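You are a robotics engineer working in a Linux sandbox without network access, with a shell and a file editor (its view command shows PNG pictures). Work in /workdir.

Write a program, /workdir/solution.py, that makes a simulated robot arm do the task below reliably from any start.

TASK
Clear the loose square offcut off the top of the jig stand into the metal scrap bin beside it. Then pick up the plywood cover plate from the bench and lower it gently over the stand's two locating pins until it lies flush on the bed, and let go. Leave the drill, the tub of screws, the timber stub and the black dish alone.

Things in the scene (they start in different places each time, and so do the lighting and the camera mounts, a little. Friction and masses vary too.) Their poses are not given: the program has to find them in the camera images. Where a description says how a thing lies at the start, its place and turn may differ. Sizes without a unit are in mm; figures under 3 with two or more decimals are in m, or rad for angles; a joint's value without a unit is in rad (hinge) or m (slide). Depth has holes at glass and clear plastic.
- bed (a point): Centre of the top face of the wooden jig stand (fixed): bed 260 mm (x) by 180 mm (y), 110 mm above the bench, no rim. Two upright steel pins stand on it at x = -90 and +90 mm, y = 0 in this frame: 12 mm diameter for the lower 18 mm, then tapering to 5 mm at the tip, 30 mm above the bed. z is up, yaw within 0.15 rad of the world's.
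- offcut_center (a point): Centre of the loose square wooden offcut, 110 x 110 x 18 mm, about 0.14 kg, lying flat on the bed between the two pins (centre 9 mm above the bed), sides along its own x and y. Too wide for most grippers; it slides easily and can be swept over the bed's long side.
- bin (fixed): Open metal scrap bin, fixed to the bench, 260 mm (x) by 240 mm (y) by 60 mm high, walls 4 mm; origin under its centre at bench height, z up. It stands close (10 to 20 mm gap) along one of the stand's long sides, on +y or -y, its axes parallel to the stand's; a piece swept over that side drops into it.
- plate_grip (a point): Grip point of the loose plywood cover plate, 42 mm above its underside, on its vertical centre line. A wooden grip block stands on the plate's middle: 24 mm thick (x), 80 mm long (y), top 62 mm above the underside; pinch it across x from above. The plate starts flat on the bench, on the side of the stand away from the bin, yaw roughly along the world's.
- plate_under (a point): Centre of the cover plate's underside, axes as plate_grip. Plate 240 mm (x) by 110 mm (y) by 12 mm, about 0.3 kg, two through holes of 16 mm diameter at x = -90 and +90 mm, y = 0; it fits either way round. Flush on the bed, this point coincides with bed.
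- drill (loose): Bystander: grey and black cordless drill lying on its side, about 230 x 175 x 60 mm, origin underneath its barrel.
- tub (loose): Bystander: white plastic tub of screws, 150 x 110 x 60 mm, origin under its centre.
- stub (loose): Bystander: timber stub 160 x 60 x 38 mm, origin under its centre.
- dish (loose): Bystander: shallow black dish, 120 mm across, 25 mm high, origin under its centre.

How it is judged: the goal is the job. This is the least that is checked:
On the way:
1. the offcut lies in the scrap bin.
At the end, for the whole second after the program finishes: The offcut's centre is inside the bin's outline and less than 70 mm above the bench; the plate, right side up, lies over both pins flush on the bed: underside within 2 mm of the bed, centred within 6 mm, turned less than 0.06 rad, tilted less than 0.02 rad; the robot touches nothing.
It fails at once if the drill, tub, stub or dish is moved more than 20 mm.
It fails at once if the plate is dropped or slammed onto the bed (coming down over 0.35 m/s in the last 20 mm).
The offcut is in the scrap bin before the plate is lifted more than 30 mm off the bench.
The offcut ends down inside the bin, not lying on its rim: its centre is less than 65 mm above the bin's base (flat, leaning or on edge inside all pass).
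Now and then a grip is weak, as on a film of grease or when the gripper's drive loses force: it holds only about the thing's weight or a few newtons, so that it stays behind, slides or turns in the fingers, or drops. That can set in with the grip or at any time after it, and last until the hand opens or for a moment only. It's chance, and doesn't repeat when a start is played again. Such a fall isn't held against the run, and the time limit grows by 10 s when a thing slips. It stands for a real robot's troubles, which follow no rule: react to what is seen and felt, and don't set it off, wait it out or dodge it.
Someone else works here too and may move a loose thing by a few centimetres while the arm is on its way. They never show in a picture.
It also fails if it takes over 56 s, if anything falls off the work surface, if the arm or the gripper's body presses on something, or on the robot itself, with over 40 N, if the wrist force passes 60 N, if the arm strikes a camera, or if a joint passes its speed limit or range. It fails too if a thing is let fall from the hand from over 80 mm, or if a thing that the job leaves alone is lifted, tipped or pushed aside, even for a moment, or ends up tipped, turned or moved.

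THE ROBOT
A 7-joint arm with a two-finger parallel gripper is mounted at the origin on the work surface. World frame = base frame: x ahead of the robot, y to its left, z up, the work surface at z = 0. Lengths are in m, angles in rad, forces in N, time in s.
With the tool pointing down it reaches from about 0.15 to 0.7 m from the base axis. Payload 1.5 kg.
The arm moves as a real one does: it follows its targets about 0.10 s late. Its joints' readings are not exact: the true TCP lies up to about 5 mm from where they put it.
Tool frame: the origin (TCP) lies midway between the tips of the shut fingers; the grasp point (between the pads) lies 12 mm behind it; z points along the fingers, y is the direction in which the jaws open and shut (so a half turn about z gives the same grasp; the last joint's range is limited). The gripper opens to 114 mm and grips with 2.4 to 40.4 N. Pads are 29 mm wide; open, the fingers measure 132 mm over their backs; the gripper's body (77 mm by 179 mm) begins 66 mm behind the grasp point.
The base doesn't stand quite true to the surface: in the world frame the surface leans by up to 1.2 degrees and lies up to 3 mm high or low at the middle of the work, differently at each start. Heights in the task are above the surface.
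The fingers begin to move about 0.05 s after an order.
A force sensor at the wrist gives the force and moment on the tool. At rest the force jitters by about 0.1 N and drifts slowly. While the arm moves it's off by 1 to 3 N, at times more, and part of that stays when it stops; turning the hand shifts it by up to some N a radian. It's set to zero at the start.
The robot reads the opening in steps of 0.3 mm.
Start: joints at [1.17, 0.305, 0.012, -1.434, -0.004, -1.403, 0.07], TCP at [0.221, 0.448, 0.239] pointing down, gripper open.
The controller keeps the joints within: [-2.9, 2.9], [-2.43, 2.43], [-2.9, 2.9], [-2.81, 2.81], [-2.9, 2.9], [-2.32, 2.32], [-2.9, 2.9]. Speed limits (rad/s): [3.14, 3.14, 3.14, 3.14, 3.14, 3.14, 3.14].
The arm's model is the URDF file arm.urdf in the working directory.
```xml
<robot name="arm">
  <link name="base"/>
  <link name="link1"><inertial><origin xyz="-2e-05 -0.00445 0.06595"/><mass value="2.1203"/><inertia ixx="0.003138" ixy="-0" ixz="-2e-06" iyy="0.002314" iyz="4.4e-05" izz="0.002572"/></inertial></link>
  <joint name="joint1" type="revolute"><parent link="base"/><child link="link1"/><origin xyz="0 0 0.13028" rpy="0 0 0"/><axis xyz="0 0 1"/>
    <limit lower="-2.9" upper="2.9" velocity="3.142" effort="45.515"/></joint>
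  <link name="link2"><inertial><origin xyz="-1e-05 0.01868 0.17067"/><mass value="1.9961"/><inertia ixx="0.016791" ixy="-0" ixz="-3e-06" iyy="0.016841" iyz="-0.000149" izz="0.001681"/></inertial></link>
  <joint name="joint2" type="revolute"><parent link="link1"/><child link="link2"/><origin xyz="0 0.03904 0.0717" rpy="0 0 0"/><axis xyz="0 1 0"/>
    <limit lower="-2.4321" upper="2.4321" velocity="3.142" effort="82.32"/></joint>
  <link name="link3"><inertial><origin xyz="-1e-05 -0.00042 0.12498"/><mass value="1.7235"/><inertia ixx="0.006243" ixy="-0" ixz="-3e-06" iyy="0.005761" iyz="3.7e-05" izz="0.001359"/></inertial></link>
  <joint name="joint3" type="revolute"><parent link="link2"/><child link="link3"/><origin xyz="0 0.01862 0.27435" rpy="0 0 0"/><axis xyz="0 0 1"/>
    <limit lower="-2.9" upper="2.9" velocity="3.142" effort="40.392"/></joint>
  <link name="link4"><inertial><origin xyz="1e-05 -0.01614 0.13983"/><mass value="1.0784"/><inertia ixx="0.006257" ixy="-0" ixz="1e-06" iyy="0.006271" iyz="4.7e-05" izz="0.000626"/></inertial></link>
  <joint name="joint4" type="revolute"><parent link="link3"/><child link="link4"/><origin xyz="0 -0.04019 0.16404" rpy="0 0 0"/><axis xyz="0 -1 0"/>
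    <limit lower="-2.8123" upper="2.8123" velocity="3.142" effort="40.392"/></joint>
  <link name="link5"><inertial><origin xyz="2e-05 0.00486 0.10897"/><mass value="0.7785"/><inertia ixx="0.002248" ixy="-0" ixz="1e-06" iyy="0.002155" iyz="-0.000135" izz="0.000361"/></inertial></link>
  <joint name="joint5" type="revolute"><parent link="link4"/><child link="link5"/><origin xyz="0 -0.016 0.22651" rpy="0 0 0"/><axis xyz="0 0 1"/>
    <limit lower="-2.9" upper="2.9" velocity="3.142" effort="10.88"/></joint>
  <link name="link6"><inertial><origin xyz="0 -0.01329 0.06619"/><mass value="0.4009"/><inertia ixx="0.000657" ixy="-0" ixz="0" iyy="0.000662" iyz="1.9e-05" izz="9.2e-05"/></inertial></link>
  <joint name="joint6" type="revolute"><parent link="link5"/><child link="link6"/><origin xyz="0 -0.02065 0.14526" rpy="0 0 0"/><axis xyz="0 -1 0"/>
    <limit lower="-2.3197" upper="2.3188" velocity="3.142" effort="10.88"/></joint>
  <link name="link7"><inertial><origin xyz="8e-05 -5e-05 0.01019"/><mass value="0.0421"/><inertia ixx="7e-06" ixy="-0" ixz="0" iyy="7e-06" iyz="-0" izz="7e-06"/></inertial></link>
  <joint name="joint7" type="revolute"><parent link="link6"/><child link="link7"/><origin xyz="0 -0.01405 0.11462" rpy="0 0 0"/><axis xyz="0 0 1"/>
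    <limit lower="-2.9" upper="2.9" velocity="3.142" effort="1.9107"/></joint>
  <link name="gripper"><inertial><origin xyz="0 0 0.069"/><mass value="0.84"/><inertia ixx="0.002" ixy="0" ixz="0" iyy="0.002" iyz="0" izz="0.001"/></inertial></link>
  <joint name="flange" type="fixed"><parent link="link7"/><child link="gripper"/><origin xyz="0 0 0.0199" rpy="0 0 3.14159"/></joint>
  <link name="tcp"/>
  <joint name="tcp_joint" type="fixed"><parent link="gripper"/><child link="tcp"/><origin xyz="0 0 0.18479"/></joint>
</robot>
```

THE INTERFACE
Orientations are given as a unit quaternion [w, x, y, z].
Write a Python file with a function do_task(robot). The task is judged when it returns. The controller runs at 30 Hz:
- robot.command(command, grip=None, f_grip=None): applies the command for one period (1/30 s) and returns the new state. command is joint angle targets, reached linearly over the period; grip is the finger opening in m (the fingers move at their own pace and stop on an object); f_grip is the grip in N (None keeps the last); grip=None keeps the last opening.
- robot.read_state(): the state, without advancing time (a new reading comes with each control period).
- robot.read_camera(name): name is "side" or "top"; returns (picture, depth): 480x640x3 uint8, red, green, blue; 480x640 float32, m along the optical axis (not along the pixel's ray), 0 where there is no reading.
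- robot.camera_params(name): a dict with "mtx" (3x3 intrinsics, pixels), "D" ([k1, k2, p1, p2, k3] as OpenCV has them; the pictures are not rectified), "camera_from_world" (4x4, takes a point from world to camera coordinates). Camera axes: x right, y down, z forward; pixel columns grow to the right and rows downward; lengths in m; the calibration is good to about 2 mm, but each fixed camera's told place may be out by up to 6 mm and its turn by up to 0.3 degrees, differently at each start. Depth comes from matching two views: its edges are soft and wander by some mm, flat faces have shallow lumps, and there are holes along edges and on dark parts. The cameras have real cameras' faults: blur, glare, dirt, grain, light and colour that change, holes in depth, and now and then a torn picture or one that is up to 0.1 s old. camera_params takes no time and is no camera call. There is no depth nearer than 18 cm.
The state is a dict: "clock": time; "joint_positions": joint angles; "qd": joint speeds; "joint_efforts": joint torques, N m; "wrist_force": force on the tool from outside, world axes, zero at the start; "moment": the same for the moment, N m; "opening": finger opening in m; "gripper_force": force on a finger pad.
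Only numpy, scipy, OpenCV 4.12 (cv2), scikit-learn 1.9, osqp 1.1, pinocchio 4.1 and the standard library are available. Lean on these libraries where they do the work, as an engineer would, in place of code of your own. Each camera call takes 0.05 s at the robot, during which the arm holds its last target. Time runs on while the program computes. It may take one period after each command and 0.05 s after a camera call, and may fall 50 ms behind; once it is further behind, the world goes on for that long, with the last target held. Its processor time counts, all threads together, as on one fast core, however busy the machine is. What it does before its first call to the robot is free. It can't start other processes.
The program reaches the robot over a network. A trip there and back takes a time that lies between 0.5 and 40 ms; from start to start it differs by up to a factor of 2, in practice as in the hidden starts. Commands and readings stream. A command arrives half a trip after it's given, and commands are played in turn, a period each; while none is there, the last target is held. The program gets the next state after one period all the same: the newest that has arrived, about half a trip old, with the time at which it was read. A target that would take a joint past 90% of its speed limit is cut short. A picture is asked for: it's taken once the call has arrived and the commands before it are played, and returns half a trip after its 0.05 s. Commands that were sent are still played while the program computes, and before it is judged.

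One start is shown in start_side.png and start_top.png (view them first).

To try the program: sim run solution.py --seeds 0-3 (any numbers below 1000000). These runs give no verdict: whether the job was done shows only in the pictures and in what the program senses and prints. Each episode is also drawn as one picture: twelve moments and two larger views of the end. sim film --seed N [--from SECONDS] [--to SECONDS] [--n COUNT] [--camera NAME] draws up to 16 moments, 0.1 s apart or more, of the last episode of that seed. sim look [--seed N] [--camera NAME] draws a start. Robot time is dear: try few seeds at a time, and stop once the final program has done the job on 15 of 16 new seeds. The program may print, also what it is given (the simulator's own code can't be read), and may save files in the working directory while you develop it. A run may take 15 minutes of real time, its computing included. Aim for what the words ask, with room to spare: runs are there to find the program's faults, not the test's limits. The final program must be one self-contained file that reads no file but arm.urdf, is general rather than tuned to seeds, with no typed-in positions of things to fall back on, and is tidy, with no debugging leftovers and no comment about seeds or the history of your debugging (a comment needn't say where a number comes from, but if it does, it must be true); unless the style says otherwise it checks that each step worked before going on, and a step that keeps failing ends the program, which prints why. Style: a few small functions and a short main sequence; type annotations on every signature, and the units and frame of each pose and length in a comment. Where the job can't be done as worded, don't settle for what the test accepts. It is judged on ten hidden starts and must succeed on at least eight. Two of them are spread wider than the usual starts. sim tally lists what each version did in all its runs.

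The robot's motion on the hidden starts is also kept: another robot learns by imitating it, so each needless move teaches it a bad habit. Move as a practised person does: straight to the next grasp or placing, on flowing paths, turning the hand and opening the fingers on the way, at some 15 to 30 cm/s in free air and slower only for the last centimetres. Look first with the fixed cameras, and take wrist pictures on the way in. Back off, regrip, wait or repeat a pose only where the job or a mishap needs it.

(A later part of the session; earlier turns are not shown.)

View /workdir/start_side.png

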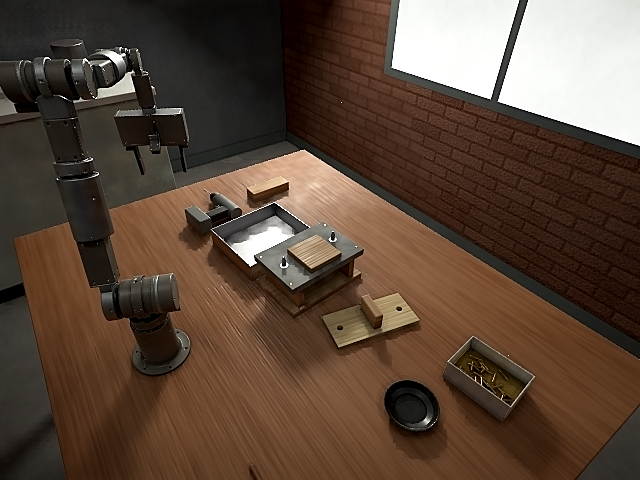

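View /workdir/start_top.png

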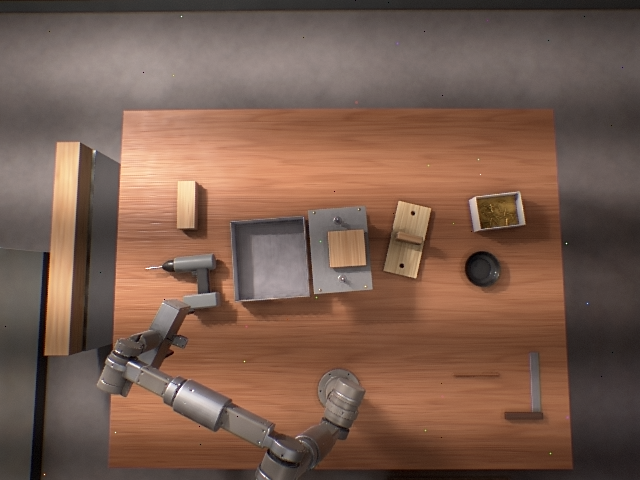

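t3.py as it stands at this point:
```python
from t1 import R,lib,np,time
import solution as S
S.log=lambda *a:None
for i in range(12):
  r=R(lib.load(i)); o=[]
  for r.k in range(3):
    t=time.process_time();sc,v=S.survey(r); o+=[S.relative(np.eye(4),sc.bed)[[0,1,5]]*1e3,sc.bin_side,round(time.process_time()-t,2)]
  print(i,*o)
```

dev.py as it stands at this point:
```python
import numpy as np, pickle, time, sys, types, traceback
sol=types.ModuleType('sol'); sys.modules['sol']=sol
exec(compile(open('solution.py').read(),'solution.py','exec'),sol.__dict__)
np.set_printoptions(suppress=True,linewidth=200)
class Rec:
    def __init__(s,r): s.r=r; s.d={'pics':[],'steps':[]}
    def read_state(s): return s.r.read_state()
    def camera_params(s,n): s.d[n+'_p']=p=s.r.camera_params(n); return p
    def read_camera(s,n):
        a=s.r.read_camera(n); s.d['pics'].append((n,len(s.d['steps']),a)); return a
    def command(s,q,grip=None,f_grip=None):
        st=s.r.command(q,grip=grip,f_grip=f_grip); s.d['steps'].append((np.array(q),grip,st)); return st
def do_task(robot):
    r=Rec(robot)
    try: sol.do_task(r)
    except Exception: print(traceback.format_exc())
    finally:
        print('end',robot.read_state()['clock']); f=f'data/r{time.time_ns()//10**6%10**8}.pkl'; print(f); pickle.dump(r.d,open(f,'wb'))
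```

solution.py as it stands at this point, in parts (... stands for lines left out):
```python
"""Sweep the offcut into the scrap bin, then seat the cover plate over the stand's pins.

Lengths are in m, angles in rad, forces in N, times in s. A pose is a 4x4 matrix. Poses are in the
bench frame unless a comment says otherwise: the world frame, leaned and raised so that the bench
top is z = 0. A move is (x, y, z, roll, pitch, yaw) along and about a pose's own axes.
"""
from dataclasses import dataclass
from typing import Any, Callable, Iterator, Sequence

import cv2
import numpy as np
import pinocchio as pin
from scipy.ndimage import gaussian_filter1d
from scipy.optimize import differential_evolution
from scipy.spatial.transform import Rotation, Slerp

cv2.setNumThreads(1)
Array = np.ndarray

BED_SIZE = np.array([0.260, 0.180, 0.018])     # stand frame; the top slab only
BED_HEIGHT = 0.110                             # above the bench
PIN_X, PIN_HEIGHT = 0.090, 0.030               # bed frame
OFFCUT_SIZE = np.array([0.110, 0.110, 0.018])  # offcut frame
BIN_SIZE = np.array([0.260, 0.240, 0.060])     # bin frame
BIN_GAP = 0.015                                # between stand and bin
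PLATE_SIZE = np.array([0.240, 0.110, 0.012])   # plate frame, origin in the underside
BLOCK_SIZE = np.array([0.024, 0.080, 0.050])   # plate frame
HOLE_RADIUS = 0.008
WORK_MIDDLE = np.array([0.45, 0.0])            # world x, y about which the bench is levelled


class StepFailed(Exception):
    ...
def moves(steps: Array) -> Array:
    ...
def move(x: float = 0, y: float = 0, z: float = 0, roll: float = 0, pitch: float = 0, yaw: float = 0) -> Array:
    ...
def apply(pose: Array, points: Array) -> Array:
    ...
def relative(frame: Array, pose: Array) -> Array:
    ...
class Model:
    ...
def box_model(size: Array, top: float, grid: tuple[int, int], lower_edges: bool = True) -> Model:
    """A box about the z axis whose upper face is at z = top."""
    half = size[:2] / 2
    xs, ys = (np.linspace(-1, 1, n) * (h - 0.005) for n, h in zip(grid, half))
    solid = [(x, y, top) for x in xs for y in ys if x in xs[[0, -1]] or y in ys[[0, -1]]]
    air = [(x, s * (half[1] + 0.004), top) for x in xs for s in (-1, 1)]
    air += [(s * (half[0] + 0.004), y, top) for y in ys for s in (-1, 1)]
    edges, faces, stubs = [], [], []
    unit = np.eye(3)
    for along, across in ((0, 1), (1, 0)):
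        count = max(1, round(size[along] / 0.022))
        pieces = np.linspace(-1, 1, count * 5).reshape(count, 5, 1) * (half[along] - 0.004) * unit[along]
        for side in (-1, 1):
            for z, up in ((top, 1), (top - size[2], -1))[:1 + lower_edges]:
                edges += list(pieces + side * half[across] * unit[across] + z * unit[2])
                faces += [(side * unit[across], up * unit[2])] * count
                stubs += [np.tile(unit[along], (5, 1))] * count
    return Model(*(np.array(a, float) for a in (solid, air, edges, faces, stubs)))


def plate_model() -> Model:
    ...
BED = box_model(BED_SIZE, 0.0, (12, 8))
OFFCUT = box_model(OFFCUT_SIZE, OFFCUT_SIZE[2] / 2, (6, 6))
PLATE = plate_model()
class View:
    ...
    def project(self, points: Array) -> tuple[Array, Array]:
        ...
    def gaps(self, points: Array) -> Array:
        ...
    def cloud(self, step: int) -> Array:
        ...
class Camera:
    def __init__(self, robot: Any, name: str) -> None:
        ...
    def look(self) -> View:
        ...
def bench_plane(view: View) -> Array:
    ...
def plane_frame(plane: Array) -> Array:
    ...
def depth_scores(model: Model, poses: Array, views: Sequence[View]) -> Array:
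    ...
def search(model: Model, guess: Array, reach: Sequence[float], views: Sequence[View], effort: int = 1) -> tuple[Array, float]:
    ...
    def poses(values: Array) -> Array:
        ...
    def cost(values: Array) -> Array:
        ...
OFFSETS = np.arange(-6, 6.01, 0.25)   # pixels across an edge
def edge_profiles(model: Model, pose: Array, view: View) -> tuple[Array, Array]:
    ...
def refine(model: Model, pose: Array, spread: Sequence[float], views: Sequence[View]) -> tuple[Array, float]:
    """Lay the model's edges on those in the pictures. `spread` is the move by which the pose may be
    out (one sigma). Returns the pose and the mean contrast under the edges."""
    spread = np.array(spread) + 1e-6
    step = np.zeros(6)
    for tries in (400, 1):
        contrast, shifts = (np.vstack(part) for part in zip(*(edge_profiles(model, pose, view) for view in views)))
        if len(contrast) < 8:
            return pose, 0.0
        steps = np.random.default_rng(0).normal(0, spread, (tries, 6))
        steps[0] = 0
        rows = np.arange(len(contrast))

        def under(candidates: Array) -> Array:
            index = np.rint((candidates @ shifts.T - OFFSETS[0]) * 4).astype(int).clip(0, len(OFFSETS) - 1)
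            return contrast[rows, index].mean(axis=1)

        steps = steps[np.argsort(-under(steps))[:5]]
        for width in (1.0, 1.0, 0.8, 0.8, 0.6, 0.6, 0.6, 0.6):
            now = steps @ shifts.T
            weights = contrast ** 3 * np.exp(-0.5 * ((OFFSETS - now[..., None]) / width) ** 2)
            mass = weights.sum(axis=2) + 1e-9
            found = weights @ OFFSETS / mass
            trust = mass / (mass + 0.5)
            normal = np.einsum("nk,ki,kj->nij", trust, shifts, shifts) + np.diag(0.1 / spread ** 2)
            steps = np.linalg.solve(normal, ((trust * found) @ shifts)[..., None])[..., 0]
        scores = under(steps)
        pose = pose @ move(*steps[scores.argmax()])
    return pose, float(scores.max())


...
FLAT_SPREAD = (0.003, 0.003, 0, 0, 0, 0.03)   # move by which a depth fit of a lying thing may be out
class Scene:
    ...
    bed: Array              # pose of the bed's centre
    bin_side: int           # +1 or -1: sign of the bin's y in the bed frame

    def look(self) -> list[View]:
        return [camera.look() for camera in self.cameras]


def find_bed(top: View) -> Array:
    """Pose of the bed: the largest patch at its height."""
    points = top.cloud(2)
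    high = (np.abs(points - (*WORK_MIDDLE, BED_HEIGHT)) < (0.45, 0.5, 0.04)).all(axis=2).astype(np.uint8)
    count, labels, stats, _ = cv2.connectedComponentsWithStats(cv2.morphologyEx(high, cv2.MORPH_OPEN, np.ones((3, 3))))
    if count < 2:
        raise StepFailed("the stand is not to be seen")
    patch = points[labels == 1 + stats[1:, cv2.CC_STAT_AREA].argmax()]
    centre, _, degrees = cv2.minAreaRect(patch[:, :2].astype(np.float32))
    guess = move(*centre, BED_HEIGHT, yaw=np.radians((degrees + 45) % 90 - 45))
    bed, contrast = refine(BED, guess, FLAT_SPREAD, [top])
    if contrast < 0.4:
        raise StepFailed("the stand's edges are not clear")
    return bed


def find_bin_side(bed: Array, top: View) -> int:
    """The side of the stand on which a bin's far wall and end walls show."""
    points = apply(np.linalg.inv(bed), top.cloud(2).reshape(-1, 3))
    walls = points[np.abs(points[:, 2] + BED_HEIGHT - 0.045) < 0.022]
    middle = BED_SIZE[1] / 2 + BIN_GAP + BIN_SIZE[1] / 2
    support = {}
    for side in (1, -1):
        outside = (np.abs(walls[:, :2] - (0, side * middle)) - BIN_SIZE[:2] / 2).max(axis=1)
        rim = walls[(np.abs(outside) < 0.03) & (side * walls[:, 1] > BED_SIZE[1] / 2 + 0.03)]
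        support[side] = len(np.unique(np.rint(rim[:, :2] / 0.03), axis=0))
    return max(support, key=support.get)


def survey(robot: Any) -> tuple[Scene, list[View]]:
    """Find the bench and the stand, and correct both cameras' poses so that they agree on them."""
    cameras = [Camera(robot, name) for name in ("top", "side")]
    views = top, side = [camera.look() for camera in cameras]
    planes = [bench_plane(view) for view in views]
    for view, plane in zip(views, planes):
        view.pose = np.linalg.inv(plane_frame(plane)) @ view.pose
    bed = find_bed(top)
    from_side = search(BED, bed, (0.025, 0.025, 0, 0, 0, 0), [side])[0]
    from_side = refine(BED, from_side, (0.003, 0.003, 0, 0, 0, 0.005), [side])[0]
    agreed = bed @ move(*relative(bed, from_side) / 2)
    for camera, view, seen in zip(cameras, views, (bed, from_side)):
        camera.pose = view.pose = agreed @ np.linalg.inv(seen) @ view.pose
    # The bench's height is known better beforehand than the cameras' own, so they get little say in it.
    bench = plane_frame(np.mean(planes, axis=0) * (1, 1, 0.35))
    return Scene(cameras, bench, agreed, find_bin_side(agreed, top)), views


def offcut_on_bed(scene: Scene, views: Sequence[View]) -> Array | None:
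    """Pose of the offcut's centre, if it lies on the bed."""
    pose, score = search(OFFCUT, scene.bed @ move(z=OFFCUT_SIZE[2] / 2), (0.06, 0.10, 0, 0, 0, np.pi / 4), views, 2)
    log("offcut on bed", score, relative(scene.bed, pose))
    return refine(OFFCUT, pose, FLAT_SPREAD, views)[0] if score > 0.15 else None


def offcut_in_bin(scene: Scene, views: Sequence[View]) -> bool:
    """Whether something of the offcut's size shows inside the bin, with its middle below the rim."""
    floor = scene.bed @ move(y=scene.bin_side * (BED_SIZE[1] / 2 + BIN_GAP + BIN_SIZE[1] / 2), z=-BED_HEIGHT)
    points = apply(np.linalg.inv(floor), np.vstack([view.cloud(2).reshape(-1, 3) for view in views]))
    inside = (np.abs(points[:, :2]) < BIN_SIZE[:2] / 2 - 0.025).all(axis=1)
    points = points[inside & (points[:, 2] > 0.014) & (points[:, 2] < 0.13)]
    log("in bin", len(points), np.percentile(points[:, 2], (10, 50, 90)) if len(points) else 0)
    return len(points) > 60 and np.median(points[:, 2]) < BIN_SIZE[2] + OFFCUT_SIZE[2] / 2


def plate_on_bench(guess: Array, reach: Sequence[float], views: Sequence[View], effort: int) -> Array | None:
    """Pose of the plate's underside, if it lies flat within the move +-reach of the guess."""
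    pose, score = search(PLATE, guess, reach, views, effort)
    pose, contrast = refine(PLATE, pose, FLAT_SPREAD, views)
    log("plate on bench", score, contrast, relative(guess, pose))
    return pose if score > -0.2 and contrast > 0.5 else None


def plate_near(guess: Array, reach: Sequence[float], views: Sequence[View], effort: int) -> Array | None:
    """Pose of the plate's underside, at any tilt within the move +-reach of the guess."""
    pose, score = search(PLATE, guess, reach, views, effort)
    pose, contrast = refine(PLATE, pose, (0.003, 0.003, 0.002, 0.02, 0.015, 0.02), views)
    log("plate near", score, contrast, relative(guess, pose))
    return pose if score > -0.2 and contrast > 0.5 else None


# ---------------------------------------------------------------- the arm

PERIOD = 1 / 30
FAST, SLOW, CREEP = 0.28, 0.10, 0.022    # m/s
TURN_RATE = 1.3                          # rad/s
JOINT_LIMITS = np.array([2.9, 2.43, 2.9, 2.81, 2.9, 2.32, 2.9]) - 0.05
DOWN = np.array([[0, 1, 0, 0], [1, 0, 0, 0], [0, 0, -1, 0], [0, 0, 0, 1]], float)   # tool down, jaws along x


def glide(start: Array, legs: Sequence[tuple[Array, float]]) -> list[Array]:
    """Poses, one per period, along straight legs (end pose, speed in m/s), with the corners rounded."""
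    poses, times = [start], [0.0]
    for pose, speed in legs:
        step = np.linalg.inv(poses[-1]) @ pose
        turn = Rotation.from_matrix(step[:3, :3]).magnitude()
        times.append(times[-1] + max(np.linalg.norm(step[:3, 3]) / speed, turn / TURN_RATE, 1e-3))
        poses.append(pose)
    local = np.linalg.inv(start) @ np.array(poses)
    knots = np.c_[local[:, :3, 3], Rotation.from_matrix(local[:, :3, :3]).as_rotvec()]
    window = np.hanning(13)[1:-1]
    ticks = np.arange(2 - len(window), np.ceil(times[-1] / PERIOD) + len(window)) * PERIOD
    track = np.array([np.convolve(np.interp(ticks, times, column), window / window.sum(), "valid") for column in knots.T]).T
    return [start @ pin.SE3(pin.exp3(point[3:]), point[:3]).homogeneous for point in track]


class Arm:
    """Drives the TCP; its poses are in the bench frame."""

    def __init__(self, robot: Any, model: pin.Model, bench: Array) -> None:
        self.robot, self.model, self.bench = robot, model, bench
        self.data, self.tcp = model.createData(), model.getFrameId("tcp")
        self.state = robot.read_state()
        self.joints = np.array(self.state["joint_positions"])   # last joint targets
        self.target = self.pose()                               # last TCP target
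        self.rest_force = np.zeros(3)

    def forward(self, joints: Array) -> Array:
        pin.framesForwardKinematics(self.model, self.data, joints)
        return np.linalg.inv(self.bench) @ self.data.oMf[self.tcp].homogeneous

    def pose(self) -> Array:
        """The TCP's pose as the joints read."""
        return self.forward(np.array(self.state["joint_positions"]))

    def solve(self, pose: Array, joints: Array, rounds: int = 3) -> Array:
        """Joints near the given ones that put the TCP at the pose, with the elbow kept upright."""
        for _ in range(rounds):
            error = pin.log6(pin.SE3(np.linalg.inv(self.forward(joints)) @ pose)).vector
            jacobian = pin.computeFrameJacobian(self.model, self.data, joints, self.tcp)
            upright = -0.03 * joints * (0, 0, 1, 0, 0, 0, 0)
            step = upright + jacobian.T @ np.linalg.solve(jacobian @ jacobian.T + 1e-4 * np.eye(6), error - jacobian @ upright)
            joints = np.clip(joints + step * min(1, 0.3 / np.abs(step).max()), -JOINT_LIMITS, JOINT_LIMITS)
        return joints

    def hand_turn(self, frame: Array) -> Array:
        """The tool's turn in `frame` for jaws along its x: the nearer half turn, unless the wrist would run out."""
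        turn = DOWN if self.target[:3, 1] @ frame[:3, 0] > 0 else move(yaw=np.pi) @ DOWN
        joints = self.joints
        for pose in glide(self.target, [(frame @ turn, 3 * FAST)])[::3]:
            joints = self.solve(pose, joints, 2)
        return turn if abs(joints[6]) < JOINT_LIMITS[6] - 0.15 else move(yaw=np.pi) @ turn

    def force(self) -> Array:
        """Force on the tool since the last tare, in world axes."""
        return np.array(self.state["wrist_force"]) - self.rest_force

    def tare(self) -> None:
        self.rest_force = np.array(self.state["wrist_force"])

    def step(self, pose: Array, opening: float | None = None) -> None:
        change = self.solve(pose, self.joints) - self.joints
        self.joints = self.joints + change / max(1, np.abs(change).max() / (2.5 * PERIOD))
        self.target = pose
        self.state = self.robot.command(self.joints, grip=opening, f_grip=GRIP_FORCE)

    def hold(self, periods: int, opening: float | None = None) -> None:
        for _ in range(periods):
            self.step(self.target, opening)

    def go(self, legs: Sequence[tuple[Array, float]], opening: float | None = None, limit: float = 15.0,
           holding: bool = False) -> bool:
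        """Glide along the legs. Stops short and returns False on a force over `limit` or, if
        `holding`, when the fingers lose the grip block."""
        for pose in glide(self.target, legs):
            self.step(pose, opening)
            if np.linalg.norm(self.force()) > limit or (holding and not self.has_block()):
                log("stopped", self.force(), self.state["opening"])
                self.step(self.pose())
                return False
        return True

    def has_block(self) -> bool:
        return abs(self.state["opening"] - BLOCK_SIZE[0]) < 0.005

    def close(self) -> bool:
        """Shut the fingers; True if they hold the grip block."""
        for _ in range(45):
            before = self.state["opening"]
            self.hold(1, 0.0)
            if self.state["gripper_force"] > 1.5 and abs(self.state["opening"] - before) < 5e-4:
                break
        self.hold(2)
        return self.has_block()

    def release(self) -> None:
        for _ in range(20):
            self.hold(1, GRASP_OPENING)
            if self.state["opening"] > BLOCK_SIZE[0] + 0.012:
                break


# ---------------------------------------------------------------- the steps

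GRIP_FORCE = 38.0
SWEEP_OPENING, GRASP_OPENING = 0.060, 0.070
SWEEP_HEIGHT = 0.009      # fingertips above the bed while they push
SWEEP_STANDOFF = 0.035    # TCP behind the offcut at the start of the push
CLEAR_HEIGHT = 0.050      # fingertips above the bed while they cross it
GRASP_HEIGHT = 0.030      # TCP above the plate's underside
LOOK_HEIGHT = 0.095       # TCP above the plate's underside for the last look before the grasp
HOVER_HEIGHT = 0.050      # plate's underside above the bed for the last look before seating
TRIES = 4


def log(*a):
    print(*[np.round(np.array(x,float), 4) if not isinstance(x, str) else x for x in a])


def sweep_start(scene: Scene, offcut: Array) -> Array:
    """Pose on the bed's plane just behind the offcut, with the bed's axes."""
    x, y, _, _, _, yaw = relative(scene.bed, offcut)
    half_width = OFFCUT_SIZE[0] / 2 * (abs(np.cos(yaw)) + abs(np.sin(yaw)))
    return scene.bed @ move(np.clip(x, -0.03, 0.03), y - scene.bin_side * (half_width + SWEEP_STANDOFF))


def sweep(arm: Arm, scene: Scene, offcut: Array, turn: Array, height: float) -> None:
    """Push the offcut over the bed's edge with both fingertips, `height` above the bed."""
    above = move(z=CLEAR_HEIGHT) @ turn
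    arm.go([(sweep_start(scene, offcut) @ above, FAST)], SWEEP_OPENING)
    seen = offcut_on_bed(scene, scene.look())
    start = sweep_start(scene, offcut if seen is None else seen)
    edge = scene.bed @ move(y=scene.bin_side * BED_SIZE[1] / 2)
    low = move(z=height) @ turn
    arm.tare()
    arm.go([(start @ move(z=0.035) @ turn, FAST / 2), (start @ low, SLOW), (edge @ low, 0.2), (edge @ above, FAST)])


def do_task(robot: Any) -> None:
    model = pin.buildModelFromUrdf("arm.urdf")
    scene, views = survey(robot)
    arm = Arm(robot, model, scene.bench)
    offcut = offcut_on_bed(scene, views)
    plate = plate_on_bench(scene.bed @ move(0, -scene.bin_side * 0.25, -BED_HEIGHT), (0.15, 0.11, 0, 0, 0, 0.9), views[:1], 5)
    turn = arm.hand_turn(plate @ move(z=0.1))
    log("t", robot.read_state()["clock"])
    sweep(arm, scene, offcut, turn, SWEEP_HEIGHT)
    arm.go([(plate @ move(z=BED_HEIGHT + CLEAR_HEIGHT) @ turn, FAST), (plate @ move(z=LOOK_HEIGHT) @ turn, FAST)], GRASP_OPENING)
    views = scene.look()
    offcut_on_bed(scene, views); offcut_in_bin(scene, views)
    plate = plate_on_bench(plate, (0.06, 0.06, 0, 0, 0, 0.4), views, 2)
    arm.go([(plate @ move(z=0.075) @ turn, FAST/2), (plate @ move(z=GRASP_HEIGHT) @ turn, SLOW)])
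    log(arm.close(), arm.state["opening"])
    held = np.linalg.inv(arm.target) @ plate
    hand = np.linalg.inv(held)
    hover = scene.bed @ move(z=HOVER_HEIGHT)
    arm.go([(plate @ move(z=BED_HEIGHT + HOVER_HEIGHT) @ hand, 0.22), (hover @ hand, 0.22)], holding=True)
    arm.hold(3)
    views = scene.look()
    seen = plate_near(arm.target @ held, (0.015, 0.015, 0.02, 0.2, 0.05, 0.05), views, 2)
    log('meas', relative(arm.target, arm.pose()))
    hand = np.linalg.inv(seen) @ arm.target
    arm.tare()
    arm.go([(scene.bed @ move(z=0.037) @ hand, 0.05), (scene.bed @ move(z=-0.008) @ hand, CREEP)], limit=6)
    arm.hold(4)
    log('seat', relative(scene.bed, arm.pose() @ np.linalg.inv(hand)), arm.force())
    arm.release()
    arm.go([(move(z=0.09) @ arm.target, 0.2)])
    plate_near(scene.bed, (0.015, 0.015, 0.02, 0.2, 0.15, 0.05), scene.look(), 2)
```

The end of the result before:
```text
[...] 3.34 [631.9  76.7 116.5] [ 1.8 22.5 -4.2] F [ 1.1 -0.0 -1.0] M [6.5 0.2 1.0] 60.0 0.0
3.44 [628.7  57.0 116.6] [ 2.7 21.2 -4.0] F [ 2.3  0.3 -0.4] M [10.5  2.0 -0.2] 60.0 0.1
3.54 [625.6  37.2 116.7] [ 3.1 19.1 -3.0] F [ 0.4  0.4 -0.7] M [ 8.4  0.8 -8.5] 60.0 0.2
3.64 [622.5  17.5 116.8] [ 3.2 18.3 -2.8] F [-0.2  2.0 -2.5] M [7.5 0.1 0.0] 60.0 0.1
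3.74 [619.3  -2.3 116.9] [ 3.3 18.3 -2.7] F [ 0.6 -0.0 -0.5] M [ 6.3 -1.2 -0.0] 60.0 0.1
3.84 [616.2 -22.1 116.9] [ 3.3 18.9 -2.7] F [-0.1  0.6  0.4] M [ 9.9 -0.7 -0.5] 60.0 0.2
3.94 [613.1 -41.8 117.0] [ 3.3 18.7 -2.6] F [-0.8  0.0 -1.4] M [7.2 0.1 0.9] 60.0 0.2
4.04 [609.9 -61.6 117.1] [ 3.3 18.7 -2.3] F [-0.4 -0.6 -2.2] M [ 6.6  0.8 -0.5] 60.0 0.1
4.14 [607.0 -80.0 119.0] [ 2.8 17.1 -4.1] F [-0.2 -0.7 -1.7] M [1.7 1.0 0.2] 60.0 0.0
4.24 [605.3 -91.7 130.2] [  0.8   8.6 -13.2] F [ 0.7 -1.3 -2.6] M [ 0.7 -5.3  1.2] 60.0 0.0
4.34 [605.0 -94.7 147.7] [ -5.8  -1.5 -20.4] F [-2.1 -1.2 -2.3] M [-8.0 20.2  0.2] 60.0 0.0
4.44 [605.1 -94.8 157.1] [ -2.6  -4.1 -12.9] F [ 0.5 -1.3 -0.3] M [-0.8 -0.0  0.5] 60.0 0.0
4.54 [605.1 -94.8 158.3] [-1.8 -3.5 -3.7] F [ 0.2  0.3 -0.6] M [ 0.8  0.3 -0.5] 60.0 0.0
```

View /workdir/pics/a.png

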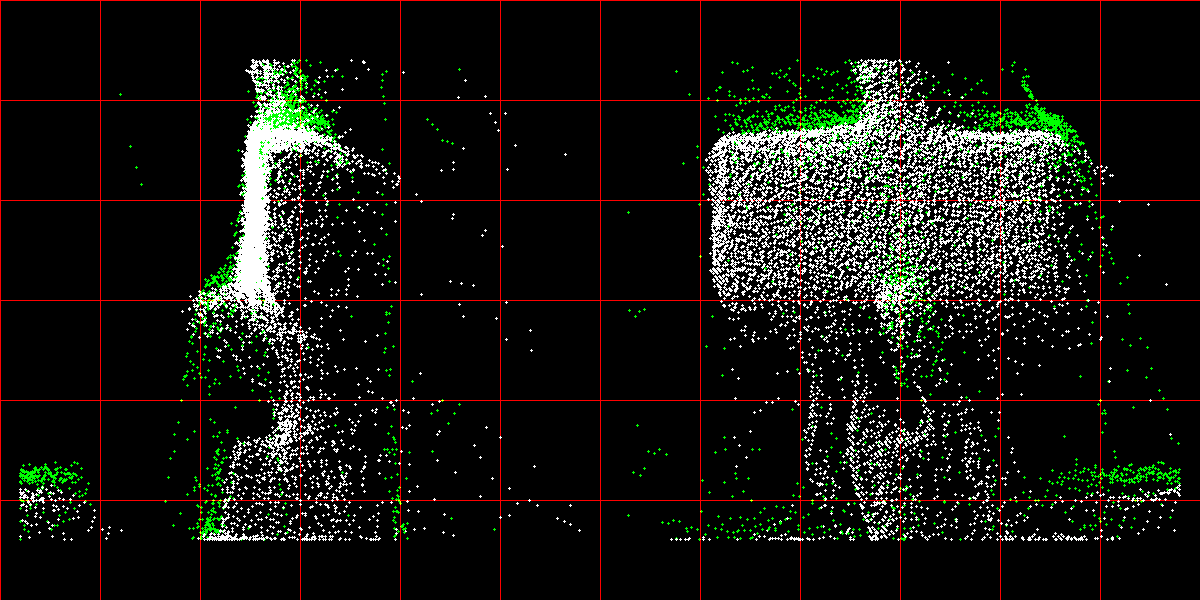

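```bash
cd /workdir; python - <<'E'
s=open('p1.py').read()
s=s.replace("(h - 0.005)","(h - 0.007)").replace("+ 0.004)","+ 0.007)")
s=s.replace("from typing import Any, Callable, Iterator, Sequence","from typing import Any, Callable, Sequence").replace("Rotation, Slerp","Rotation")
s=s.replace("    step = np.zeros(6)\n    for tries","    for tries")
open('p1.py','w').write(s)
s=open('p2.py').read()
head=s[:s.index("def offcut_on_bed")]
open('p2.py','w').write(head+'''def offcut_on_bed(scene: Scene, views: Sequence[View]) -> Array | None:
    """Pose of the offcut's centre, if it lies on the bed."""
    pose, score = search(OFFCUT, scene.bed @ move(z=OFFCUT_SIZE[2] / 2), (0.06, 0.10, 0, 0, 0, np.pi / 4), views, 2)
    return refine(OFFCUT, pose, FLAT_SPREAD, views)[0] if score > 0.05 else None


def offcut_in_bin(scene: Scene, views: Sequence[View]) -> bool:
    """Whether something shows inside the bin, with its upper face no higher than if it were down in it."""
    floor = scene.bed @ move(y=scene.bin_side * BIN_Y, z=-BED_HEIGHT)
    points = apply(np.linalg.inv(floor), np.vstack([view.cloud(2).reshape(-1, 3) for view in views]))
    inside = (np.abs(points[:, :2]) < BIN_SIZE[:2] / 2 - 0.025).all(axis=1)
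    heights = points[inside & (points[:, 2] > 0.014) & (points[:, 2] < 0.13), 2]
    return len(heights) > 50 and np.median(heights) < BIN_SIZE[2] + OFFCUT_SIZE[2] / 2


def plate_near(guess: Array, reach: Sequence[float], views: Sequence[View], effort: int = 2) -> tuple[Array, float]:
    """Pose of the plate's underside within the move +-reach of the guess, and a merit that is over
    PLATE_MERIT if depth and picture bear it out."""
    pose, score = search(PLATE, guess, reach, views, effort)
    spread = np.where(reach, (0.003, 0.003, 0.002, 0.03, 0.015, 0.03), 0)
    pose, contrast = refine(PLATE, pose, spread, views)
    return pose, min(score, 0.3) + contrast


def plate_on_bench(scene: Scene, views: Sequence[View]) -> tuple[Array, float]:
    """Pose and merit of the plate lying flat on the stand's free side."""
    guess = scene.bed @ move(0, -scene.bin_side * 0.26, -BED_HEIGHT)
    return plate_near(guess, (0.16, 0.12, 0, 0, 0, 1.0), views, 6)


def plate_anywhere(scene: Scene, views: Sequence[View], last: Array) -> Array | None:
    """Pose of the plate's underside: near where it was last, or wherever it may have fallen."""
    lying = move(*last[:2, 3], yaw=relative(np.eye(4), last)[5])
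    pose, merit = plate_near(lying, (0.05, 0.05, 0, 0, 0, 0.35), views, 3)
    if merit > PLATE_MERIT + 0.15:
        return pose
    fits = [(pose, merit), plate_on_bench(scene, views),
            plate_near(scene.bed @ move(z=0.02), (0.05, 0.09, 0.025, 0.55, 0.2, 0.4), views, 10),
            plate_near(scene.bed @ move(0, -scene.bin_side * 0.15, -0.075, roll=scene.bin_side * 0.6),
                       (0.08, 0.05, 0.035, 0.6, 0.2, 0.4), views, 10)]
    pose, merit = max(fits, key=lambda fit: fit[1])
    return pose if merit > PLATE_MERIT else None


def plate_in_hand(expected: Array, views: Sequence[View]) -> Array | None:
    """Pose of the held plate's underside. Unless it has slipped, its height and tilt are known
    better from the arm than from the pictures, and are kept as expected."""
    pose, merit = plate_near(expected, (0.015, 0.015, 0.01, 0.05, 0.02, 0.03), views)
    if merit < PLATE_MERIT + 0.15:
        wide = plate_near(expected @ move(z=-0.012), (0.03, 0.045, 0.025, 0.45, 0.1, 0.06), views, 8)
        pose, merit = max((pose, merit), wide, key=lambda fit: fit[1])
    if merit < PLATE_MERIT:
        return None
    x, y, z, roll, pitch, yaw = relative(expected, pose)
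    if abs(z) > 0.004 or max(abs(roll), abs(pitch)) > 0.03:
        return pose
    return refine(PLATE, expected @ move(x, y, yaw=yaw), (0.002, 0.002, 0, 0, 0, 0.005), views)[0]


def is_flush(scene: Scene, plate: Array) -> bool:
    """Whether the plate's pose is the seated one; a plate caught on a pin is far outside these bounds."""
    return bool((np.abs(relative(scene.bed, plate)) < (0.008, 0.008, 0.006, 0.06, 0.04, 0.06)).all())


# ---------------------------------------------------------------- the arm

PERIOD = 1 / 30
FAST, BRISK, SLOW, CREEP = 0.28, 0.20, 0.10, 0.03    # m/s
TURN_RATE = 1.3                                      # rad/s
JOINT_LIMITS = np.array([2.9, 2.43, 2.9, 2.81, 2.9, 2.32, 2.9]) - 0.05
DOWN = np.array([[0, 1, 0, 0], [1, 0, 0, 0], [0, 0, -1, 0], [0, 0, 0, 1]], float)   # tool down, jaws along x
OPENING = 0.064                                      # between the fingers, to push and to come over the block
GRIP_FORCE = 38.0


def glide(start: Array, legs: Sequence[Leg]) -> list[Array]:
    """Poses, one per period, along straight legs, with the corners rounded and gentle ends."""
    poses, times = [start], [0.0]
    for pose, speed in legs:
        step = np.linalg.inv(poses[-1]) @ pose
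        turn = Rotation.from_matrix(step[:3, :3]).magnitude()
        times.append(times[-1] + max(np.linalg.norm(step[:3, 3]) / speed, turn / TURN_RATE, 1e-3))
        poses.append(pose)
    local = np.linalg.inv(start) @ np.array(poses)
    knots = np.c_[local[:, :3, 3], Rotation.from_matrix(local[:, :3, :3]).as_rotvec()]
    window = np.hanning(16)[1:-1]
    ticks = np.arange(2 - len(window), np.ceil(times[-1] / PERIOD) + len(window)) * PERIOD
    track = np.transpose([np.convolve(np.interp(ticks, times, column), window / window.sum(), "valid") for column in knots.T])
    return [start @ pin.SE3(pin.exp3(point[3:]), point[:3]).homogeneous for point in track]


class Arm:
    """Drives the TCP and the fingers. TCP poses are in the bench frame."""

    def __init__(self, robot: Any, model: pin.Model, bench: Array) -> None:
        self.robot, self.model, self.bench = robot, model, bench
        self.data, self.tcp = model.createData(), model.getFrameId("tcp")
        self.state = robot.read_state()
        self.joints = np.array(self.state["joint_positions"])   # last joint targets
        self.target = self.pose()                               # last TCP target
        self.opening = OPENING                                  # last finger target
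        self.rest = np.zeros(6)                                 # force and moment at the last tare

    def forward(self, joints: Array) -> Array:
        pin.framesForwardKinematics(self.model, self.data, joints)
        return np.linalg.inv(self.bench) @ self.data.oMf[self.tcp].homogeneous

    def pose(self) -> Array:
        """The TCP's pose as the joints read."""
        return self.forward(np.array(self.state["joint_positions"]))

    def solve(self, pose: Array, joints: Array) -> Array:
        """Joints near the given ones that put the TCP at the pose, with the elbow kept upright."""
        for _ in range(3):
            error = pin.log6(pin.SE3(np.linalg.inv(self.forward(joints)) @ pose)).vector
            jacobian = pin.computeFrameJacobian(self.model, self.data, joints, self.tcp)
            upright = -0.03 * joints * (0, 0, 1, 0, 0, 0, 0)
            step = upright + jacobian.T @ np.linalg.solve(jacobian @ jacobian.T + 1e-4 * np.eye(6), error - jacobian @ upright)
            joints = np.clip(joints + step / max(1, np.abs(step).max() / 0.3), -JOINT_LIMITS, JOINT_LIMITS)
        return joints

    def hand_turn(self, frame: Array) -> Array:
        """The tool's turn in `frame` for jaws along its x: the nearer of the two, unless the last joint would run out."""
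        turn = DOWN if self.target[:3, 1] @ frame[:3, 0] > 0 else move(yaw=np.pi) @ DOWN
        joints = self.joints
        for pose in glide(self.target, [(frame @ turn, FAST)])[::6]:
            joints = self.solve(pose, joints)
        return turn if abs(joints[6]) < JOINT_LIMITS[6] - 0.1 else move(yaw=np.pi) @ turn

    def wrench(self) -> Array:
        """Force and moment on the tool since the last tare, in world axes."""
        return np.r_[self.state["wrist_force"], self.state["moment"]] - self.rest

    def tare(self) -> None:
        self.rest = self.rest + self.wrench()

    def step(self, pose: Array) -> None:
        """Command the TCP pose for one period."""
        change = self.solve(pose, self.joints) - self.joints
        self.joints = self.joints + change / max(1, np.abs(change).max() / (2.4 * PERIOD))
        self.target = pose
        self.state = self.robot.command(self.joints, grip=self.opening, f_grip=GRIP_FORCE)

    def hold(self, periods: int, until: Callable[[], bool] = lambda: False) -> None:
        for _ in range(periods):
            self.step(self.target)
            if until():
                break

    def go(self, legs: Sequence[Leg], limit: float = 14.0, check: Callable[[], bool] = lambda: True) -> bool:
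        """Glide along the legs. Stops short and returns False if the check fails or the force rises past the limit."""
        limit = max(limit, np.linalg.norm(self.wrench()[:3]) + 5)
        for pose in glide(self.target, legs):
            self.step(pose)
            if np.linalg.norm(self.wrench()[:3]) > limit:
                self.step(self.pose())
                return False
            if not check():
                return False
        return True

    def rise(self, height: float) -> None:
        """Go straight up by `height`."""
        self.go([(move(z=height) @ self.target, BRISK)], limit=25.0)

    def is_still(self) -> bool:
        return np.linalg.norm(self.pose()[:3, 3] - self.target[:3, 3]) < 0.002 and np.abs(self.state["qd"]).max() < 0.025

    def has_block(self) -> bool:
        return abs(self.state["opening"] - BLOCK_SIZE[0]) < 0.005

    def grips_firmly(self) -> bool:
        return self.has_block() and self.state["gripper_force"] > 0.75 * GRIP_FORCE

    def close(self) -> bool:
        """Shut the fingers; True if they hold the grip block firmly."""
        self.opening = 0.0
        self.hold(30, until=self.grips_firmly)
        self.hold(1)
        return self.grips_firmly()

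    def release(self) -> None:
        self.opening = OPENING
        self.hold(20, until=lambda: self.state["opening"] > BLOCK_SIZE[0] + 0.010)


# ---------------------------------------------------------------- the steps

SWEEP_HEIGHT = 0.011      # TCP above the bed while it pushes; the moving arm sags by some 3 mm
SWEEP_STANDOFF = 0.040    # TCP behind the offcut at the start of the push
CLEAR_HEIGHT = 0.055      # TCP above the bed while it crosses it
GRIP_HEIGHT = 0.042       # grasp point above the plate's underside
PAD_DEPTH = 0.012         # grasp point behind the TCP
LOOK_BACK = 0.065         # TCP short of the grasp, along the fingers, for the looks before and after it
CARRY_HEIGHT = 0.066      # plate's underside above the bed on the way over the pins
HOVER_HEIGHT = 0.052      # plate's underside above the bed for the look before seating
MAX_HAND_TILT = 0.6
SEAT_FORCE = 7.0
TRIES = 5


def first_look(robot: Any) -> tuple[Scene, Array, Array]:
    """The scene, and the poses of the offcut's centre and the plate's underside."""
    for _ in range(TRIES):
        scene, views = survey(robot)
        if scene is not None:
            offcut = offcut_on_bed(scene, views)
            plate, merit = plate_on_bench(scene, views[:1])
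            if offcut is not None and merit > PLATE_MERIT:
                return scene, offcut, plate
    raise StepFailed("the stand, the offcut and the plate could not all be found")


def sweep_start(scene: Scene, offcut: Array) -> Array:
    """Pose on the bed's plane just behind the offcut, with the bed's axes."""
    x, y, _, _, _, yaw = relative(scene.bed, offcut)
    half_width = OFFCUT_SIZE[0] / 2 * (abs(np.cos(yaw)) + abs(np.sin(yaw)))
    return scene.bed @ move(np.clip(x, -0.03, 0.03), y - scene.bin_side * (half_width + SWEEP_STANDOFF))


def grasp_pose(plate: Array, turn: Array, back: float = 0.0) -> Array:
    """TCP pose on the grip block, or `back` short of it. The hand leans with the plate only so far."""
    roll = relative(np.eye(4), plate)[3]
    excess = roll - np.clip(roll, -MAX_HAND_TILT, MAX_HAND_TILT)
    return plate @ move(z=GRIP_HEIGHT, roll=-excess) @ move(z=back - PAD_DEPTH) @ turn


def sweep(arm: Arm, scene: Scene, offcut: Array, plate: Array, turn: Array, height: float) -> bool:
    """Push the offcut over the bed's edge with both fingertips, `height` above the bed, and swing
    back to just above the plate. False if the fingers ran into something."""
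    high, low = move(z=CLEAR_HEIGHT) @ turn, move(z=height) @ turn
    if not arm.go([(sweep_start(scene, offcut) @ high, FAST)]):
        return False
    seen = offcut_on_bed(scene, scene.look())
    start = sweep_start(scene, offcut if seen is None else seen)
    edge = scene.bed @ move(y=scene.bin_side * (BED_SIZE[1] / 2 + 0.005))
    back = scene.bed @ move(y=-scene.bin_side * (BED_SIZE[1] / 2 + 0.03))
    return arm.go([(start @ move(z=0.035) @ turn, SLOW), (start @ low, SLOW), (edge @ low, BRISK),
                   (edge @ move(y=-scene.bin_side * 0.03) @ high, BRISK), (back @ high, FAST),
                   (grasp_pose(plate, turn, LOOK_BACK), BRISK)])


def clear_offcut(arm: Arm, scene: Scene, offcut: Array, plate: Array, turn: Array) -> list[View]:
    """Get the offcut into the bin. Ends above the plate, and returns the views from there."""
    height = SWEEP_HEIGHT
    for _ in range(TRIES):
        free = sweep(arm, scene, offcut, plate, turn, height)
        if not free:
            arm.rise(CLEAR_HEIGHT)
        for _ in range(TRIES):
            views = scene.look()
            offcut = offcut_on_bed(scene, views)
            if offcut is not None:
                break
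            if offcut_in_bin(scene, views):
                return views
        else:
            raise StepFailed("the offcut is neither on the bed nor down in the bin")
        height += -0.004 if free else 0.003
        if free:
            arm.rise(BED_HEIGHT + CLEAR_HEIGHT - arm.target[2, 3])
    raise StepFailed("the offcut would not come off the bed")


def locate_plate(arm: Arm, scene: Scene, views: Sequence[View], last: Array, turn: Array) -> Array:
    """Pose of the plate's underside. If it does not show, the hand gets out of the cameras' way."""
    for attempt in range(TRIES - 1):
        plate = plate_anywhere(scene, views, last)
        if plate is not None:
            return plate
        if attempt == 1:
            aside = scene.bed @ move(-0.1, scene.bin_side * 0.15, 0.15) @ turn
            arm.go([(move(z=aside[2, 3] - arm.target[2, 3]) @ arm.target, FAST), (aside, FAST)])
        views = scene.look()
    raise StepFailed("the plate is not to be seen right side up")


def grasp(arm: Arm, plate: Array, turn: Array) -> bool:
    """Come down over the grip block and shut the fingers on it."""
    above = grasp_pose(plate, turn, LOOK_BACK)
    legs = [(grasp_pose(plate, turn, 0.045), SLOW), (grasp_pose(plate, turn), SLOW)]
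    if np.linalg.norm((above - arm.target)[:2, 3]) > 0.05:
        level = max(arm.target[2, 3], above[2, 3], BED_HEIGHT + CLEAR_HEIGHT)
        legs = [(move(z=level - pose[2, 3]) @ pose, FAST) for pose in (arm.target, above)] + [(above, BRISK)] + legs
    elif np.linalg.norm((above - arm.target)[:2, 3]) > 0.01:
        legs = [(above, BRISK)] + legs
    return arm.go(legs, limit=10.0) and arm.close()


def carry(arm: Arm, scene: Scene, plate: Array, hand: Array) -> bool:
    """Lift the plate in an arc to hover over the pins; `hand` is the TCP's pose in the plate's frame.
    If the grip weakens while the plate is still over the bench, it is set back down."""
    x, y, z, _, _, yaw = relative(scene.bed, plate)
    side, beside = np.sign(y), z < -0.02
    if beside:
        clear = (BED_SIZE[1] + PLATE_SIZE[1] * abs(np.cos(yaw)) + PLATE_SIZE[0] * abs(np.sin(yaw))) / 2 + 0.025
        y = side * max(abs(y), clear)
        path = [move(x, y, z + 0.025, yaw=yaw), move(x, y, 0.03, yaw=yaw),
                move(x / 2, y / 2, CARRY_HEIGHT, yaw=yaw / 2), move(0, side * 0.02, CARRY_HEIGHT)]
    else:
        path = [move(z=0.03) @ move(*relative(scene.bed, plate)), move(x, y, CARRY_HEIGHT, yaw=yaw)]
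    legs = [(scene.bed @ pose @ hand, 0.24) for pose in path] + [(scene.bed @ move(z=HOVER_HEIGHT) @ hand, SLOW)]

    def over_bench() -> bool:
        return beside and abs(relative(scene.bed, arm.target)[1]) > clear - 0.02

    if arm.go(legs, check=lambda: arm.grips_firmly() if over_bench() else arm.has_block()):
        return True
    if arm.has_block() and over_bench():
        down = scene.bed @ move(x, y, -BED_HEIGHT, yaw=yaw) @ hand
        high = max(arm.target[2, 3] - down[2, 3] - 0.04, 0.0)
        arm.go([(move(z=min(high, 0.03)) @ down, BRISK), (down, SLOW / 2)], limit=8.0, check=arm.has_block)
    return False


def press_down(arm: Arm, scene: Scene, hand: Array, feel_around: bool) -> float:
    """Lower the plate until it bears on something, giving way sideways and in yaw to the pins.
    With `feel_around`, it circles on the pins' tips for the holes. Returns its height above the bed."""
    arm.tare()
    arm.go([(scene.bed @ move(z=PIN_HEIGHT + 0.002) @ hand, SLOW * 0.7)], limit=SEAT_FORCE, check=arm.has_block)
    height = relative(scene.bed, arm.target @ np.linalg.inv(hand))[2]
    shift, yaw, pressed, angle = np.zeros(3), 0.0, 0, 0.0
    for _ in range(240):
        force, moment = np.split(arm.wrench(), 2)
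        on_tips = feel_around and height > PIN_HEIGHT - 0.008 and force[2] > 2 and angle < 8 * np.pi
        if on_tips:
            angle += 0.2
            shift[:2] = 0.0004 * angle * np.array([np.cos(angle), np.sin(angle)])
        else:
            shift[:2] += np.clip(0.002 * (force[:2] - force[:2].clip(-1.2, 1.2)), -0.01, 0.01) * PERIOD
            yaw += np.clip(0.2 * (moment[2] - np.clip(moment[2], -0.08, 0.08)), -0.06, 0.06) * PERIOD
        height -= CREEP * np.clip(1 - max(force[2] - 1, 0) / (3 if on_tips else SEAT_FORCE), -0.5, 1) * PERIOD
        arm.step(move(*shift) @ scene.bed @ move(z=height, yaw=yaw) @ hand)
        pressed = pressed + 1 if force[2] > 0.7 * SEAT_FORCE and not on_tips else 0
        if pressed > (1 if height < 0.003 else 15) or height < -0.012 or not arm.has_block():
            break
    return height


def seat(arm: Arm, scene: Scene, hand: Array) -> None:
    """From the hover, line the plate up by sight and lower it over the pins. Returns when it is down or lost."""
    for attempt in range(TRIES - 1):
        arm.hold(12, until=arm.is_still)
        tool = arm.pose()
        plate = plate_in_hand(tool @ np.linalg.inv(hand), scene.look())
        if not arm.has_block():
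            return
        if plate is not None:
            hand = np.linalg.inv(plate) @ tool
        elif attempt == 0:
            continue
        if press_down(arm, scene, hand, feel_around=attempt > 0) < 0.008 or not arm.has_block():
            return
        plate = plate_in_hand(arm.pose() @ np.linalg.inv(hand), scene.look())
        if plate is not None and is_flush(scene, plate):
            return
        arm.go([(scene.bed @ move(z=HOVER_HEIGHT) @ hand, SLOW)], limit=25.0, check=arm.has_block)
    press_down(arm, scene, hand, feel_around=True)


def fit_plate(arm: Arm, scene: Scene, views: Sequence[View], plate: Array, turn: Array) -> None:
    """Pick the plate up and seat it, from wherever it lies, until it is seen to be flush."""
    plate = locate_plate(arm, scene, views, plate, turn)
    for _ in range(TRIES):
        if grasp(arm, plate, turn):
            hand = np.linalg.inv(plate) @ arm.target
            if carry(arm, scene, plate, hand):
                seat(arm, scene, hand)
                plate = scene.bed
        arm.release()
        arm.rise(max(grasp_pose(plate, turn, LOOK_BACK)[2, 3] - arm.target[2, 3], 0.0))
        arm.tare()
        plate = locate_plate(arm, scene, scene.look(), plate, turn)
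        if is_flush(scene, plate):
            return
        print("The plate is not seated; taking hold of it again.")
    raise StepFailed("the plate could not be seated")


def do_task(robot: Any) -> None:
    model = pin.buildModelFromUrdf("arm.urdf")
    try:
        scene, offcut, plate = first_look(robot)
        arm = Arm(robot, model, scene.bench)
        turn = arm.hand_turn(plate @ move(z=BED_HEIGHT))
        views = clear_offcut(arm, scene, offcut, plate, turn)
        fit_plate(arm, scene, views, plate, turn)
        print("Done: the offcut is in the bin and the plate lies flush on the bed.")
    except StepFailed as failure:
        print(f"Stopped: {failure}.")
''')
s=open('p1.py').read()+open('p2.py').read()
s=s.replace("Array = np.ndarray\n","Array = np.ndarray\nLeg = tuple[Array, float]   # of a path: its end pose, and the speed in m/s\n")
s=s.replace("BIN_GAP = 0.015                                # between stand and bin","BIN_Y = 0.225                                  # distance of the bin's centre from the bed's, along its y")
s=s.replace("    middle = BED_SIZE[1] / 2 + BIN_GAP + BIN_SIZE[1] / 2\n","").replace("side * middle","side * BIN_Y")
s=s.replace("may be out\n\n\n@dataclass\nclass Scene","may be out\nPLATE_MERIT = 0.6                             # least depth score plus edge contrast for a plate to count as seen\n\n\n@dataclass\nclass Scene")
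s=s.replace("def find_bed(top: View) -> Array:","def find_bed(top: View) -> Array | None:").replace('raise StepFailed("the stand is not to be seen")','return None')
s=s.replace('''    if contrast < 0.4:
        raise StepFailed("the stand's edges are not clear")
    return bed
''','''    return bed if contrast > 0.4 else None
''')
s=s.replace("tuple[Scene, list[View]]","tuple[Scene | None, list[View]]").replace("    bed = find_bed(top)\n","    bed = find_bed(top)\n    if bed is None:\n        return None, views\n")
s=s.replace('''    lying = move(*last[:2, 3], yaw=relative(np.eye(4), last)[5])
    pose, merit = plate_near(lying, (0.05, 0.05, 0, 0, 0, 0.35), views, 3)
''','''    if is_flush(scene, last):
        pose, merit = plate_near(last, (0.01, 0.01, 0.02, 0.1, 0.15, 0.05), views)
    else:
        lying = move(*last[:2, 3], yaw=relative(np.eye(4), last)[5])
        pose, merit = plate_near(lying, (0.05, 0.05, 0, 0, 0, 0.35), views, 3)
''')
open('solution.py','w').write(s)
E
rm p1.py p2.py
cat > dev.py <<'E'
import numpy as np, pickle, time, sys, types, traceback, os, json
sol=types.ModuleType('sol'); sys.modules['sol']=sol
exec(compile(open('solution.py').read(),'solution.py','exec'),sol.__dict__)
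np.set_printoptions(suppress=True,linewidth=200,precision=1)
G={}
def fmt(x):
    if isinstance(x,np.ndarray) and x.shape==(4,4): return str(sol.relative(G.get('bed',np.eye(4)),x)*1e3)
    if isinstance(x,tuple): return ' '.join(fmt(a) for a in x)
    if isinstance(x,float): return f'{x:.3f}'
    if isinstance(x,sol.Scene): G['bed']=x.bed; return f'{sol.relative(np.eye(4),x.bed)[[0,1,5]]*1e3} side {x.bin_side}'
    return '' if isinstance(x,list) else str(x)
def wrap(n):
    f=getattr(sol,n)
    def g(*a,**k):
        G['in']=n; o=f(*a,**k); x=''
        if n=='press_down': x=f"{a[0].wrench()[:3]} moved {fmt(a[0].pose()@np.linalg.inv(a[2]))}"
        if n=='plate_in_hand': x='exp '+fmt(a[0])
        print(f"{G['r'].read_state()['clock']:.1f}",n,fmt(o),x); return o
    setattr(sol,n,g)
for n in 'survey offcut_on_bed offcut_in_bin plate_near plate_in_hand sweep grasp carry press_down'.split(): wrap(n)
class Rec:
    def __init__(s,r): s.r=r; s.d={'pics':[],'steps':[]}
    def read_state(s): return s.r.read_state()
    def camera_params(s,n): s.d[n+'_p']=p=s.r.camera_params(n); return p
    def read_camera(s,n):
        a=s.r.read_camera(n); s.d['pics'].append((n,len(s.d['steps']),a)); return a
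    def command(s,q,grip=None,f_grip=None):
        if 'hook' in G: grip,f_grip=G['hook'](q,grip,f_grip)
        st=s.r.command(q,grip=grip,f_grip=f_grip); s.d['steps'].append((np.array(q),grip,st)); return st
if os.path.exists('inject.py'): exec(open('inject.py').read())
def do_task(robot):
    G['r']=r=Rec(robot)
    try: sol.do_task(r)
    except Exception: print(traceback.format_exc())
    finally:
        f=f'data/r{time.time_ns()//10**6%10**8}.pkl'; print(f); pickle.dump(r.d,open(f,'wb'))
E
cat > t3.py <<'E'
from t1x import R,lib,np,time
import solution as S
for i in range(12):
  r=R(lib.load(i)); o=[]
  for r.k in range(3):
    sc,v=S.survey(r); of=S.offcut_on_bed(sc,v); p,m=S.plate_on_bench(sc,v[:1]); o+=[S.relative(np.eye(4),sc.bed)[[0,1]]*1e3,of is not None,S.offcut_in_bin(sc,v),S.relative(sc.bed,p)[[0,1]]*1e3,round(m,2)]
  print(i,*o, 'false:',np.array([S.plate_near(sc.bed@S.move(*a),(.05,.05,0,0,0,.35),v,3)[1] for a in((-.25,0,-.11),(0,sc.bin_side*.22,-.11),(0,0,0))])*100)
E
sed -n '2,6p' t1.py > t1x.py; echo "import numpy as np; np.set_printoptions(precision=1,suppress=True,linewidth=200)" >> t1x.py; python t3.py
```

```text
0 [573.4 -61.8] True False [ 12.4 229.2] 1.1 [573.3 -61.8] True False [ 12.5 229.2] 1.1 [573.4 -61.8] True False [ 12.4 229.2] 1.1 false: [-43.7 -25.6 -17.1]
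1 [555.7  29.1] True False [ -5.8 223. ] 1.12 [555.7  29.1] True False [ -5.7 222.9] 1.12 [555.7  29.1] True False [ -5.8 222.9] 1.11 false: [-44.4 -34.4 -11.1]
2 [560.8  72.4] True False [  6.8 226.3] 1.12 [560.9  72.6] True False [  6.6 226.4] 1.13 [560.8  72.4] True False [  6.9 226.3] 1.12 false: [-38.3 -18.7 -12.7]
3 [614.5  -6.1] True True [  4.5 223.5] 1.11 [614.6  -5.9] True True [  4.7 223.4] 1.12 [614.5  -6. ] True True [  4.6 223.4] 1.11 false: [-39.8 -26.2  -3.5]
4 [522.2 -60.1] True True [ -26.6 -220. ] 1.16 [522.2 -60.1] True True [ -26.6 -220. ] 1.16 [522.2 -60.1] True True [ -26.6 -220. ] 1.16 false: [-36.6  -9.1  -1.5]
5 [582.1  28.2] True False [-15.5 223.8] 1.16 [582.2  28.2] True False [-15.8 223.9] 1.15 [582.2  28.3] True False [-15.7 223.9] 1.16 false: [-43.6 -14.7 -12.8]
6 [483.  -77.6] True False [ -28.6 -226.3] 1.14 [483.  -77.6] True False [ -28.5 -226.4] 1.15 [483.1 -77.6] True False [ -28.5 -226.2] 1.14 false: [-37.2 -12.8 -13.2]
7 [496.2  80.8] True True [  11.4 -228.8] 1.12 [496.3  80.7] True True [  11.5 -228.8] 1.13 [496.2  80.8] True True [  11.5 -228.8] 1.12 false: [-39.2  -1.6 -11. ]
8 [591.2 122.8] True False [ -23.6 -225.4] 1.1 [591.3 122.9] True False [ -23.7 -225.4] 1.1 [591.2 122.9] True False [ -23.6 -225.4] 1.1 false: [-47.3  -4.6  -9.8]
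9 [472.  -23.5] True True [ -7.7 227.7] 1.16 [472.  -23.6] True True [ -7.8 227.7] 1.16 [472.  -23.6] True True [ -7.8 227.7] 1.16 false: [-40.5 -16.6 -11.6]
10 [611.3  64.8] True False [  1.  221.5] 1.14 [611.2  64.7] True False [  1.  221.5] 1.14 [611.3  64.7] True False [  1.1 221.7] 1.14 false: [-41.7 -13.4  -5.8]
11 [451.5  96.4] True False [  26.9 -223.3] 1.1 [451.8  96.6] True False [  27.  -223.3] 1.09 [451.6  96.5] True False [  26.9 -223.3] 1.09 false: [-46.6 -17.3 -20.7]
```

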